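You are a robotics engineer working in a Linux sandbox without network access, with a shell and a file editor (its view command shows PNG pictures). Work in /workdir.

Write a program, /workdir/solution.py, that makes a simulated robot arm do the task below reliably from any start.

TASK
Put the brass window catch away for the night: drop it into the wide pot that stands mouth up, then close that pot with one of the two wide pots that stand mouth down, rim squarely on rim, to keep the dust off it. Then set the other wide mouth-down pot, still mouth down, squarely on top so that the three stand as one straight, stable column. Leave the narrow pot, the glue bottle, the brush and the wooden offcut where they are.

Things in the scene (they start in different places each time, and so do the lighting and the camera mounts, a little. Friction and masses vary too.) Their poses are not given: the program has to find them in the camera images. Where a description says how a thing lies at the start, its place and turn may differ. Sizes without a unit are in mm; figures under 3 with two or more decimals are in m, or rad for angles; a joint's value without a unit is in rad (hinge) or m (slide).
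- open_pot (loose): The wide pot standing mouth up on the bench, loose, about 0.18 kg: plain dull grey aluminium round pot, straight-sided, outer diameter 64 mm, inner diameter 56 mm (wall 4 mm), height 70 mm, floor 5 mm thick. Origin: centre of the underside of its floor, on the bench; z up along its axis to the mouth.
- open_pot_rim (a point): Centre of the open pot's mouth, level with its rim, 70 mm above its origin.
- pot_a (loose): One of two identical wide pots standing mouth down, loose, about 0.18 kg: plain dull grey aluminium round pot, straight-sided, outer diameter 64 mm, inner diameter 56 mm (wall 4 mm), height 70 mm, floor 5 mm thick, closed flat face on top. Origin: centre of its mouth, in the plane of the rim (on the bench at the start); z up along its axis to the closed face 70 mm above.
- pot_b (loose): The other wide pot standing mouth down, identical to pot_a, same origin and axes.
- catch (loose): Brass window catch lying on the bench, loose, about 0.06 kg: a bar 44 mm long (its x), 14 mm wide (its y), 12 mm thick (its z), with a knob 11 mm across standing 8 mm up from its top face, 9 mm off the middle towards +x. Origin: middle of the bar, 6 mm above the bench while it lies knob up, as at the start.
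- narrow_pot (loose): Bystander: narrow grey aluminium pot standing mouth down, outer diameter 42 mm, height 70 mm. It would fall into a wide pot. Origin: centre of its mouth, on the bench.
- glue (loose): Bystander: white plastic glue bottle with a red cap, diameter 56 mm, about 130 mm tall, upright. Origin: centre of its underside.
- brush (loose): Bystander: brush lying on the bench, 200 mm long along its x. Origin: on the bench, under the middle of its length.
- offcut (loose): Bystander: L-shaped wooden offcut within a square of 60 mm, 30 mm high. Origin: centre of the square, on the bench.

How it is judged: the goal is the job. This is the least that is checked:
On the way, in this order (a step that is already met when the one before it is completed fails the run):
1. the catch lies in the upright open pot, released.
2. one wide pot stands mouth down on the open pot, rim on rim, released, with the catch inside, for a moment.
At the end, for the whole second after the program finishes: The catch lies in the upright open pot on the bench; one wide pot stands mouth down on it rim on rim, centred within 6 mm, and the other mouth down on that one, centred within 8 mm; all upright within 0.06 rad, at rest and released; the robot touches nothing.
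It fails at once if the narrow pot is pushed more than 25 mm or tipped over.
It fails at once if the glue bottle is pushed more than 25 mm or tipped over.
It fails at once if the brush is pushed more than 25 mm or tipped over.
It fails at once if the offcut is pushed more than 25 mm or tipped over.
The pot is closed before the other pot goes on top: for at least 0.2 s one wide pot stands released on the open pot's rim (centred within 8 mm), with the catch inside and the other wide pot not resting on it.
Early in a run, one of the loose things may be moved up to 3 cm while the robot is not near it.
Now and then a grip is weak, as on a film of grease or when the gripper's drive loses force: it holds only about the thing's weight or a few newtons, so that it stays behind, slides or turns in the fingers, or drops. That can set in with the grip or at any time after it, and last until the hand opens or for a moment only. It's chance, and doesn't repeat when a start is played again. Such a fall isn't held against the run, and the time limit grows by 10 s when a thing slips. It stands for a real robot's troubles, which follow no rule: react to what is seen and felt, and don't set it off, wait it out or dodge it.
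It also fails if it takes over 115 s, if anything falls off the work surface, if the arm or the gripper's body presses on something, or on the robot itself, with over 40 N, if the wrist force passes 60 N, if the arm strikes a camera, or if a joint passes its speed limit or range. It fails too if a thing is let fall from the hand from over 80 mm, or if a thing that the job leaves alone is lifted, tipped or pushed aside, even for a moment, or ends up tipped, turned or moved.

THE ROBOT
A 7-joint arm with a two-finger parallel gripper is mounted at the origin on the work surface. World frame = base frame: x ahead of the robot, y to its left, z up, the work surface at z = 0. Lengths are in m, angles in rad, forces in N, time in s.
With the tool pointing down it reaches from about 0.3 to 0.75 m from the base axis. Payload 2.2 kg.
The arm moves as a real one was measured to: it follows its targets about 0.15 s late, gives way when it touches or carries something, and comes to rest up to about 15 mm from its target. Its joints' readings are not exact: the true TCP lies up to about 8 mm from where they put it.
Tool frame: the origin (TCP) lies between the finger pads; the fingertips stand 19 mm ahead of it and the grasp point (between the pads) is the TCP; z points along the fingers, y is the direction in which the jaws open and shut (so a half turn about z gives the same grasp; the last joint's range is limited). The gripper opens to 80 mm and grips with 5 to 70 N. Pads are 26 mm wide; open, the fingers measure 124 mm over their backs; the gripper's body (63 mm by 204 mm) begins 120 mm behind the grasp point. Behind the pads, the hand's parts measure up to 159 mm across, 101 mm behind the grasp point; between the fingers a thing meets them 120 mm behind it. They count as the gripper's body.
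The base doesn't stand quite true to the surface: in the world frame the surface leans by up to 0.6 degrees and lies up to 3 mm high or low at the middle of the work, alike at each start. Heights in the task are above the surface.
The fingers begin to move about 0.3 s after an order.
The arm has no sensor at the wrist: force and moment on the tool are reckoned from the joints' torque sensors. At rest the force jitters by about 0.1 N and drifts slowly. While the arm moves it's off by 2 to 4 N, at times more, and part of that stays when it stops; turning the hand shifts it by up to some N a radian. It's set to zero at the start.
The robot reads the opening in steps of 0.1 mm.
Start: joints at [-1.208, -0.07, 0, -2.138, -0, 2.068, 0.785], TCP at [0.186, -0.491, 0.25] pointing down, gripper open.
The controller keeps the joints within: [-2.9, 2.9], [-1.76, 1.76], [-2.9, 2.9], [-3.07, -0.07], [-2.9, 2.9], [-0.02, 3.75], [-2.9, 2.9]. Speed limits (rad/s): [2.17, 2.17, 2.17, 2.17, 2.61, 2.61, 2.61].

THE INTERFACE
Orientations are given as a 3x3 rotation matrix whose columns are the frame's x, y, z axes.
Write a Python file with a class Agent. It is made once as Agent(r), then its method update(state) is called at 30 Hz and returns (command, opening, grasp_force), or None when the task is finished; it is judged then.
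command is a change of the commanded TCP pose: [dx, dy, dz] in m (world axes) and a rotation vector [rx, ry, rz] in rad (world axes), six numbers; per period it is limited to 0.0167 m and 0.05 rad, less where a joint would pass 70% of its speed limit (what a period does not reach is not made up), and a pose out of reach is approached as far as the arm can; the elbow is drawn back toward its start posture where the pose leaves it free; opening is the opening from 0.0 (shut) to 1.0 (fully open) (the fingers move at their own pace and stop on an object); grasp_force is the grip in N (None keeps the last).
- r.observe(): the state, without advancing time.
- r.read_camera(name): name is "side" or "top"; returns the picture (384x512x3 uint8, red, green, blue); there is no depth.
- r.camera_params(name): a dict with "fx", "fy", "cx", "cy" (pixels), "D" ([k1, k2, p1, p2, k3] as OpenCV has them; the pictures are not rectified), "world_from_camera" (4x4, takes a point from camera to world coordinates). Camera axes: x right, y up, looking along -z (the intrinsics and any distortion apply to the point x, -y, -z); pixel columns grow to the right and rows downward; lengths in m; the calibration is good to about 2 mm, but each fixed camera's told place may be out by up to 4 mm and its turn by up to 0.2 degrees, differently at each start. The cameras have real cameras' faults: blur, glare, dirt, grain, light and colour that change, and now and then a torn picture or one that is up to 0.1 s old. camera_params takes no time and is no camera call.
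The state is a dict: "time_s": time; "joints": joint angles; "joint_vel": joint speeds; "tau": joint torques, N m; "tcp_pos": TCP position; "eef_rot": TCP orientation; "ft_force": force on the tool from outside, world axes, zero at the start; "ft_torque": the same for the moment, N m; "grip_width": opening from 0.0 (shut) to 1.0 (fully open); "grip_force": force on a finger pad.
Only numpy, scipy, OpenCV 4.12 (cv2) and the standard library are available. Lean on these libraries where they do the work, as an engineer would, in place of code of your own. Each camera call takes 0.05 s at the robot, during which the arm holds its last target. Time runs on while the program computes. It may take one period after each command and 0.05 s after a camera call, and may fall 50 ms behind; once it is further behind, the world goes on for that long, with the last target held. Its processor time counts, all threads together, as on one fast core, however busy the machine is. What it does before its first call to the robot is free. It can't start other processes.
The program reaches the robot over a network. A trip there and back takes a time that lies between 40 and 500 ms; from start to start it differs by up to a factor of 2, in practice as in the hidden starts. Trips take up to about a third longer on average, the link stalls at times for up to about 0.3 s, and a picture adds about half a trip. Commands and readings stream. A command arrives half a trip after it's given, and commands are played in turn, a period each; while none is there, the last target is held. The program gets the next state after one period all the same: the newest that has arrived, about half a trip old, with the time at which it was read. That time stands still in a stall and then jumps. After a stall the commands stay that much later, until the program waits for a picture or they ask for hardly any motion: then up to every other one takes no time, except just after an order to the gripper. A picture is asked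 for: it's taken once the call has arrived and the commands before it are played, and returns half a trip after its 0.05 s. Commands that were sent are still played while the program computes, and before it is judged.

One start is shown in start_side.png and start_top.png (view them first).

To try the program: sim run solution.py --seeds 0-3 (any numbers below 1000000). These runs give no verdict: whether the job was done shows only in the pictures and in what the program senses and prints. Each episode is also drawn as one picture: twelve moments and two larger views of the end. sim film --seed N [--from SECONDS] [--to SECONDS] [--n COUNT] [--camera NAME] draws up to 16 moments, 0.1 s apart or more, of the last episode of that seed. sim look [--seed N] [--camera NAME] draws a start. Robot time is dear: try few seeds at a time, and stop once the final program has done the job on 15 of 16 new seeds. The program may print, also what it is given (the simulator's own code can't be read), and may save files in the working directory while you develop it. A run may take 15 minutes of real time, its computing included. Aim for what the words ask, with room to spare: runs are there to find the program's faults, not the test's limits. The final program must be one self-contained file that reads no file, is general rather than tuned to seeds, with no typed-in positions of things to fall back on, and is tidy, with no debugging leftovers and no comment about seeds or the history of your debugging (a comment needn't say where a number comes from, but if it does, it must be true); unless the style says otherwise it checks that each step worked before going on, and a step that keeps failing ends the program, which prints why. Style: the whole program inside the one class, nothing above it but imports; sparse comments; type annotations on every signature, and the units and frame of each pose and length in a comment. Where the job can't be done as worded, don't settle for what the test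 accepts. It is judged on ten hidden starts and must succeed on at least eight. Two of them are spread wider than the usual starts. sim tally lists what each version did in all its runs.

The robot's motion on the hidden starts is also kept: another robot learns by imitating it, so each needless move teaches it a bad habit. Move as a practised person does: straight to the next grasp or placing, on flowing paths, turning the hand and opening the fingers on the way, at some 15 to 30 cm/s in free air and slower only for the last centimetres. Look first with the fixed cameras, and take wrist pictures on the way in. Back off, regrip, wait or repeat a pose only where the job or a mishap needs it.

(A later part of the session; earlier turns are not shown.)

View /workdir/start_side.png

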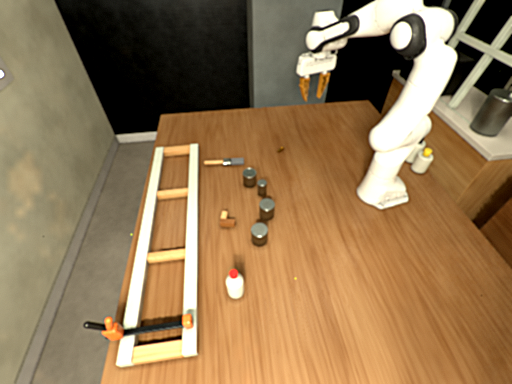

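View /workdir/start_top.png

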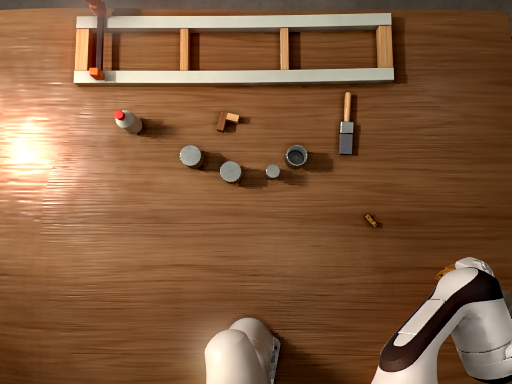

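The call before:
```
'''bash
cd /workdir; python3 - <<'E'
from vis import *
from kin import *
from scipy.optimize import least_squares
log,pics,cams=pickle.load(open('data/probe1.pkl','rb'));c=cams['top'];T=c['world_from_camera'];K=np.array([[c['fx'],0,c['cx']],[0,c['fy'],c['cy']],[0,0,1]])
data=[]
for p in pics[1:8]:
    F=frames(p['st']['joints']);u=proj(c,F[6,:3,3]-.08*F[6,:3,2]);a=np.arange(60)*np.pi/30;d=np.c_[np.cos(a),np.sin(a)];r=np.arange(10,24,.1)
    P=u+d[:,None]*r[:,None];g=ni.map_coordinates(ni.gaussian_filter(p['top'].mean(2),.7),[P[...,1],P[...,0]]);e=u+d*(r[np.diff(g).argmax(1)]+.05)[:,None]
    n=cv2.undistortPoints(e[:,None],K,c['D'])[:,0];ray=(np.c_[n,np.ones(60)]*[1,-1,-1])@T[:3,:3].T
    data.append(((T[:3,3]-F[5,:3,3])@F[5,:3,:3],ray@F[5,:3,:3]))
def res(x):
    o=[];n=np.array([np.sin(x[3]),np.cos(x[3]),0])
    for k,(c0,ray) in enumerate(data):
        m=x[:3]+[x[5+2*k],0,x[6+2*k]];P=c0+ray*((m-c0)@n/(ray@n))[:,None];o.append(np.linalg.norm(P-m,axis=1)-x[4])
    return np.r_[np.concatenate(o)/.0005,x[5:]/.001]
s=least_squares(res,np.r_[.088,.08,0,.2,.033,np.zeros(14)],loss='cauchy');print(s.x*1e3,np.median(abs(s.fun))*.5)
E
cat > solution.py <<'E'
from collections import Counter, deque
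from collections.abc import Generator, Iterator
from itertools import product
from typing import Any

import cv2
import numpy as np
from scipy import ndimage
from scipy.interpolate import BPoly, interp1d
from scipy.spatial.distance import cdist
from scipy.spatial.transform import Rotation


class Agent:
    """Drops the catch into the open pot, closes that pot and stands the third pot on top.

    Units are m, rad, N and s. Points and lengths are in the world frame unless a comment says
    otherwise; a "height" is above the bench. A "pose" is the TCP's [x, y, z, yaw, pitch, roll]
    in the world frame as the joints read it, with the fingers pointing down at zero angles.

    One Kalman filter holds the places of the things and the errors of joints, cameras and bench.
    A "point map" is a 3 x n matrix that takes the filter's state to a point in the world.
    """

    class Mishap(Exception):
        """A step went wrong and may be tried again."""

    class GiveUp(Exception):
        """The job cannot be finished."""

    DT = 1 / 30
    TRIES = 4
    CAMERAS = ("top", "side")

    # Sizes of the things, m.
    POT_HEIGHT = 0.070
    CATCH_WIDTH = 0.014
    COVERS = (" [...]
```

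View /tmp/a.png

View /tmp/b.png

```text
[ 92.08  67.98  -2.43 188.94  33.94   0.27  -0.4    0.99   1.04  -0.43   0.06  -3.74  -0.31  -0.46  -0.11  -0.27  -0.29   1.09   1.64] 0.2846102703153476
0 0.26 0.01 hollow [ 0.42 -0.05 -0.08] grasp [0.83 0.   0.  ] 0.83
     glue:0.56(0.0,-0.6)/0.84(-0.4,3.1) n_pot:0.75(0.2,-0.0)/0.64(-0.9,0.2) pot_a:0.77(0.1,0.3)/0.72(-0.5,-1.0) pot_b:0.75(-0.1,-0.0)/0.59(1.5,2.2) w_pot:0.81(-0.1,0.0)/0.73(0.4,-0.1) catch:0.12(-0.6,-0.8)/0.33(3.2,6.0)
1 0.24 0.01 hollow [ 0.75 -0.09 -0.  ] grasp [0.38 0.   0.  ] 0.38
     glue:0.49(-0.3,-0.4)/1.15(1.2,1.8) n_pot:0.76(-0.0,-0.0)/0.62(0.1,0.7) pot_a:0.73(0.1,0.1)/0.65(-0.1,-0.3) pot_b:0.74(0.1,-0.0)/0.56(-1.1,1.3) w_pot:0.79(-0.1,0.1)/0.67(0.2,-0.7) catch:0.20(-0.0,-0.0)/0.06(-0.1,-3.2)
4 0.24 0.02 hollow [ 1.09 -0.   -0.1 ] grasp [-2.13  0.    0.  ] 1.01
     glue:0.51(-0.1,-0.0)/1.33(0.5,0.3) n_pot:0.75(-0.1,0.0)/0.58(-0.2,-0.0) pot_a:0.76(-0.2,-0.1)/0.64(0.6,0.9) pot_b:0.70(0.1,0.2)/0.62(-1.7,-1.3) w_pot:0.81(-0.0,0.0)/0.64(-0.0,-0.2) catch:0.37(-0.0,-0.0)/0.01(10.0,1.3)
5 0.24 0.01 hollow [ 0.72 -0.08 -0.04] grasp [1.21 0.   0.  ] 1.21
     glue:0.29(-0.9,-1.5)/0.47(2.7,6.6) n_pot:0.75(0.0,0.0)/0.64(-0.3,0.2) pot_a:0.74(0.2,0.3)/0.70(-0.7,-0.7) pot_b:0.78(-0.1,-0.1)/0.66(0.4,0.6) w_pot:0.79(-0.1,-0.0)/0.71(0.4,0.0) catch:0.26(-0.2,-0.1)/0.28(1.0,0.4)
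7 0.23 0.01 hollow [ 0.6  -0.04 -0.06] grasp [ 0.42 -0.2   0.  ] 0.42
     glue:0.55(-0.2,-0.6)/0.59(0.5,3.1) n_pot:0.75(-0.2,-0.0)/0.70(0.7,0.2) pot_a:0.75(-0.1,-0.1)/0.72(0.4,0.5) pot_b:0.79(-0.1,-0.1)/0.72(0.2,0.7) w_pot:0.80(0.1,0.1)/0.78(-0.6,-0.7) catch:0.34(1.2,0.9)
9 0.24 0.02 hollow [ 0.47 -0.03 -0.03] grasp [-0.48  0.    0.  ] -0.48
     glue:0.18(-1.7,-1.5)/0.83(6.1,6.5) n_pot:0.60(0.5,0.7)/0.65(-0.8,-1.5) pot_a:0.66(-0.3,-0.1)/0.68(1.1,1.0) pot_b:0.55(0.2,0.3)/0.71(-0.3,-0.6) w_pot:0.65(-0.1,-0.0)/0.69(0.5,0.7) catch:0.08(2.2,-1.2)/0.37(-7.1,7.5)
11 0.24 0.02 hollow [ 0.13 -0.02 -0.02] grasp [-0.49  0.2   0.  ] -0.49
     glue:0.04(-7.6,-9.3)/0.84(0.1,0.2) n_pot:0.60(0.1,-0.2)/0.63(-0.2,0.1) pot_a:0.68(-0.2,-0.0)/0.68(0.6,-0.2) pot_b:0.35(-2.4,2.4)/0.68(-0.1,-0.0) w_pot:0.42(1.0,3.0)/0.72(-0.0,0.0) catch:0.10(0.3,-0.0)/0.37(-1.2,0.4)
13 0.24 0.03 hollow [ 0.63 -0.07 -0.1 ] grasp [-0.66  0.    0.12] -0.66
     glue:0.12(-3.2,-6.5)/1.54(0.1,0.3) n_pot:0.67(-0.1,-0.0)/0.55(0.8,0.4) pot_a:0.68(-0.0,0.0)/0.57(1.2,1.9) pot_b:0.70(0.0,-0.0)/0.60(-0.3,0.3) w_pot:0.70(0.0,0.0)/0.58(-0.5,-0.6) catch:0.21(1.1,0.6)/0.15(-4.4,-5.4)
14 0.24 0.01 hollow [ 1.23 -0.03 -0.06] grasp [0.43 0.   0.  ] 0.43
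     glue:0.24(-1.1,-1.2)/0.31(3.5,5.4) n_pot:0.71(0.1,0.3)/0.69(-0.2,-0.9) pot_a:0.74(-0.1,-0.0)/0.65(-0.0,-0.2) pot_b:0.76(0.0,-0.2)/0.68(0.1,0.3) w_pot:0.68(-0.0,-0.1)/0.52(0.3,3.2) catch:0.17(-0.0,0.0)/0.12(0.2,-0.6)
18 0.24 0.03 hollow [ 0.67 -0.02 -0.03] grasp [-0.01  0.    0.  ] -0.01
     glue:0.25(-1.5,-1.9)/0.53(5.0,7.7) n_pot:0.65(0.1,0.1)/0.69(0.1,-0.9) pot_a:0.68(0.1,-0.1)/0.69(-0.4,0.8) pot_b:0.72(-0.1,-0.1)/0.68(0.5,0.7) w_pot:0.64(0.1,0.1)/0.73(-0.4,-0.7) catch:0.10(-0.1,-0.5)/0.22(0.4,3.9)
20 0.24 0.02 hollow [ 0.67 -0.1  -0.05] grasp [-1.17  0.    0.  ] -1.17
     glue:0.45(0.1,-0.5)/1.22(-0.8,1.7) n_pot:0.73(-0.1,0.0)/0.63(0.4,0.1) pot_a:0.72(-0.1,0.0)/0.69(-0.0,-0.2) pot_b:0.62(-0.0,0.0)/0.41(2.2,-3.1) w_pot:0.75(-0.0,-0.0)/0.67(-0.0,0.1) catch:0.22(0.4,0.2)/0.28(-1.6,-1.1)
21 0.25 0.03 hollow [ 0.75 -0.06 -0.04] grasp [-0.84 -0.2   0.  ] -0.84
     glue:0.47(0.0,-0.3)/0.69(-0.2,1.5) n_pot:0.76(0.0,0.1)/0.61(0.0,-1.0) pot_a:0.73(-0.1,0.3)/0.67(0.1,-1.3) pot_b:0.75(0.1,-0.1)/0.56(-1.1,2.9) w_pot:0.79(0.2,-0.2)/0.69(-0.7,1.4) catch:0.31(-1.1,0.4)/0.30(4.1,-3.0)
```

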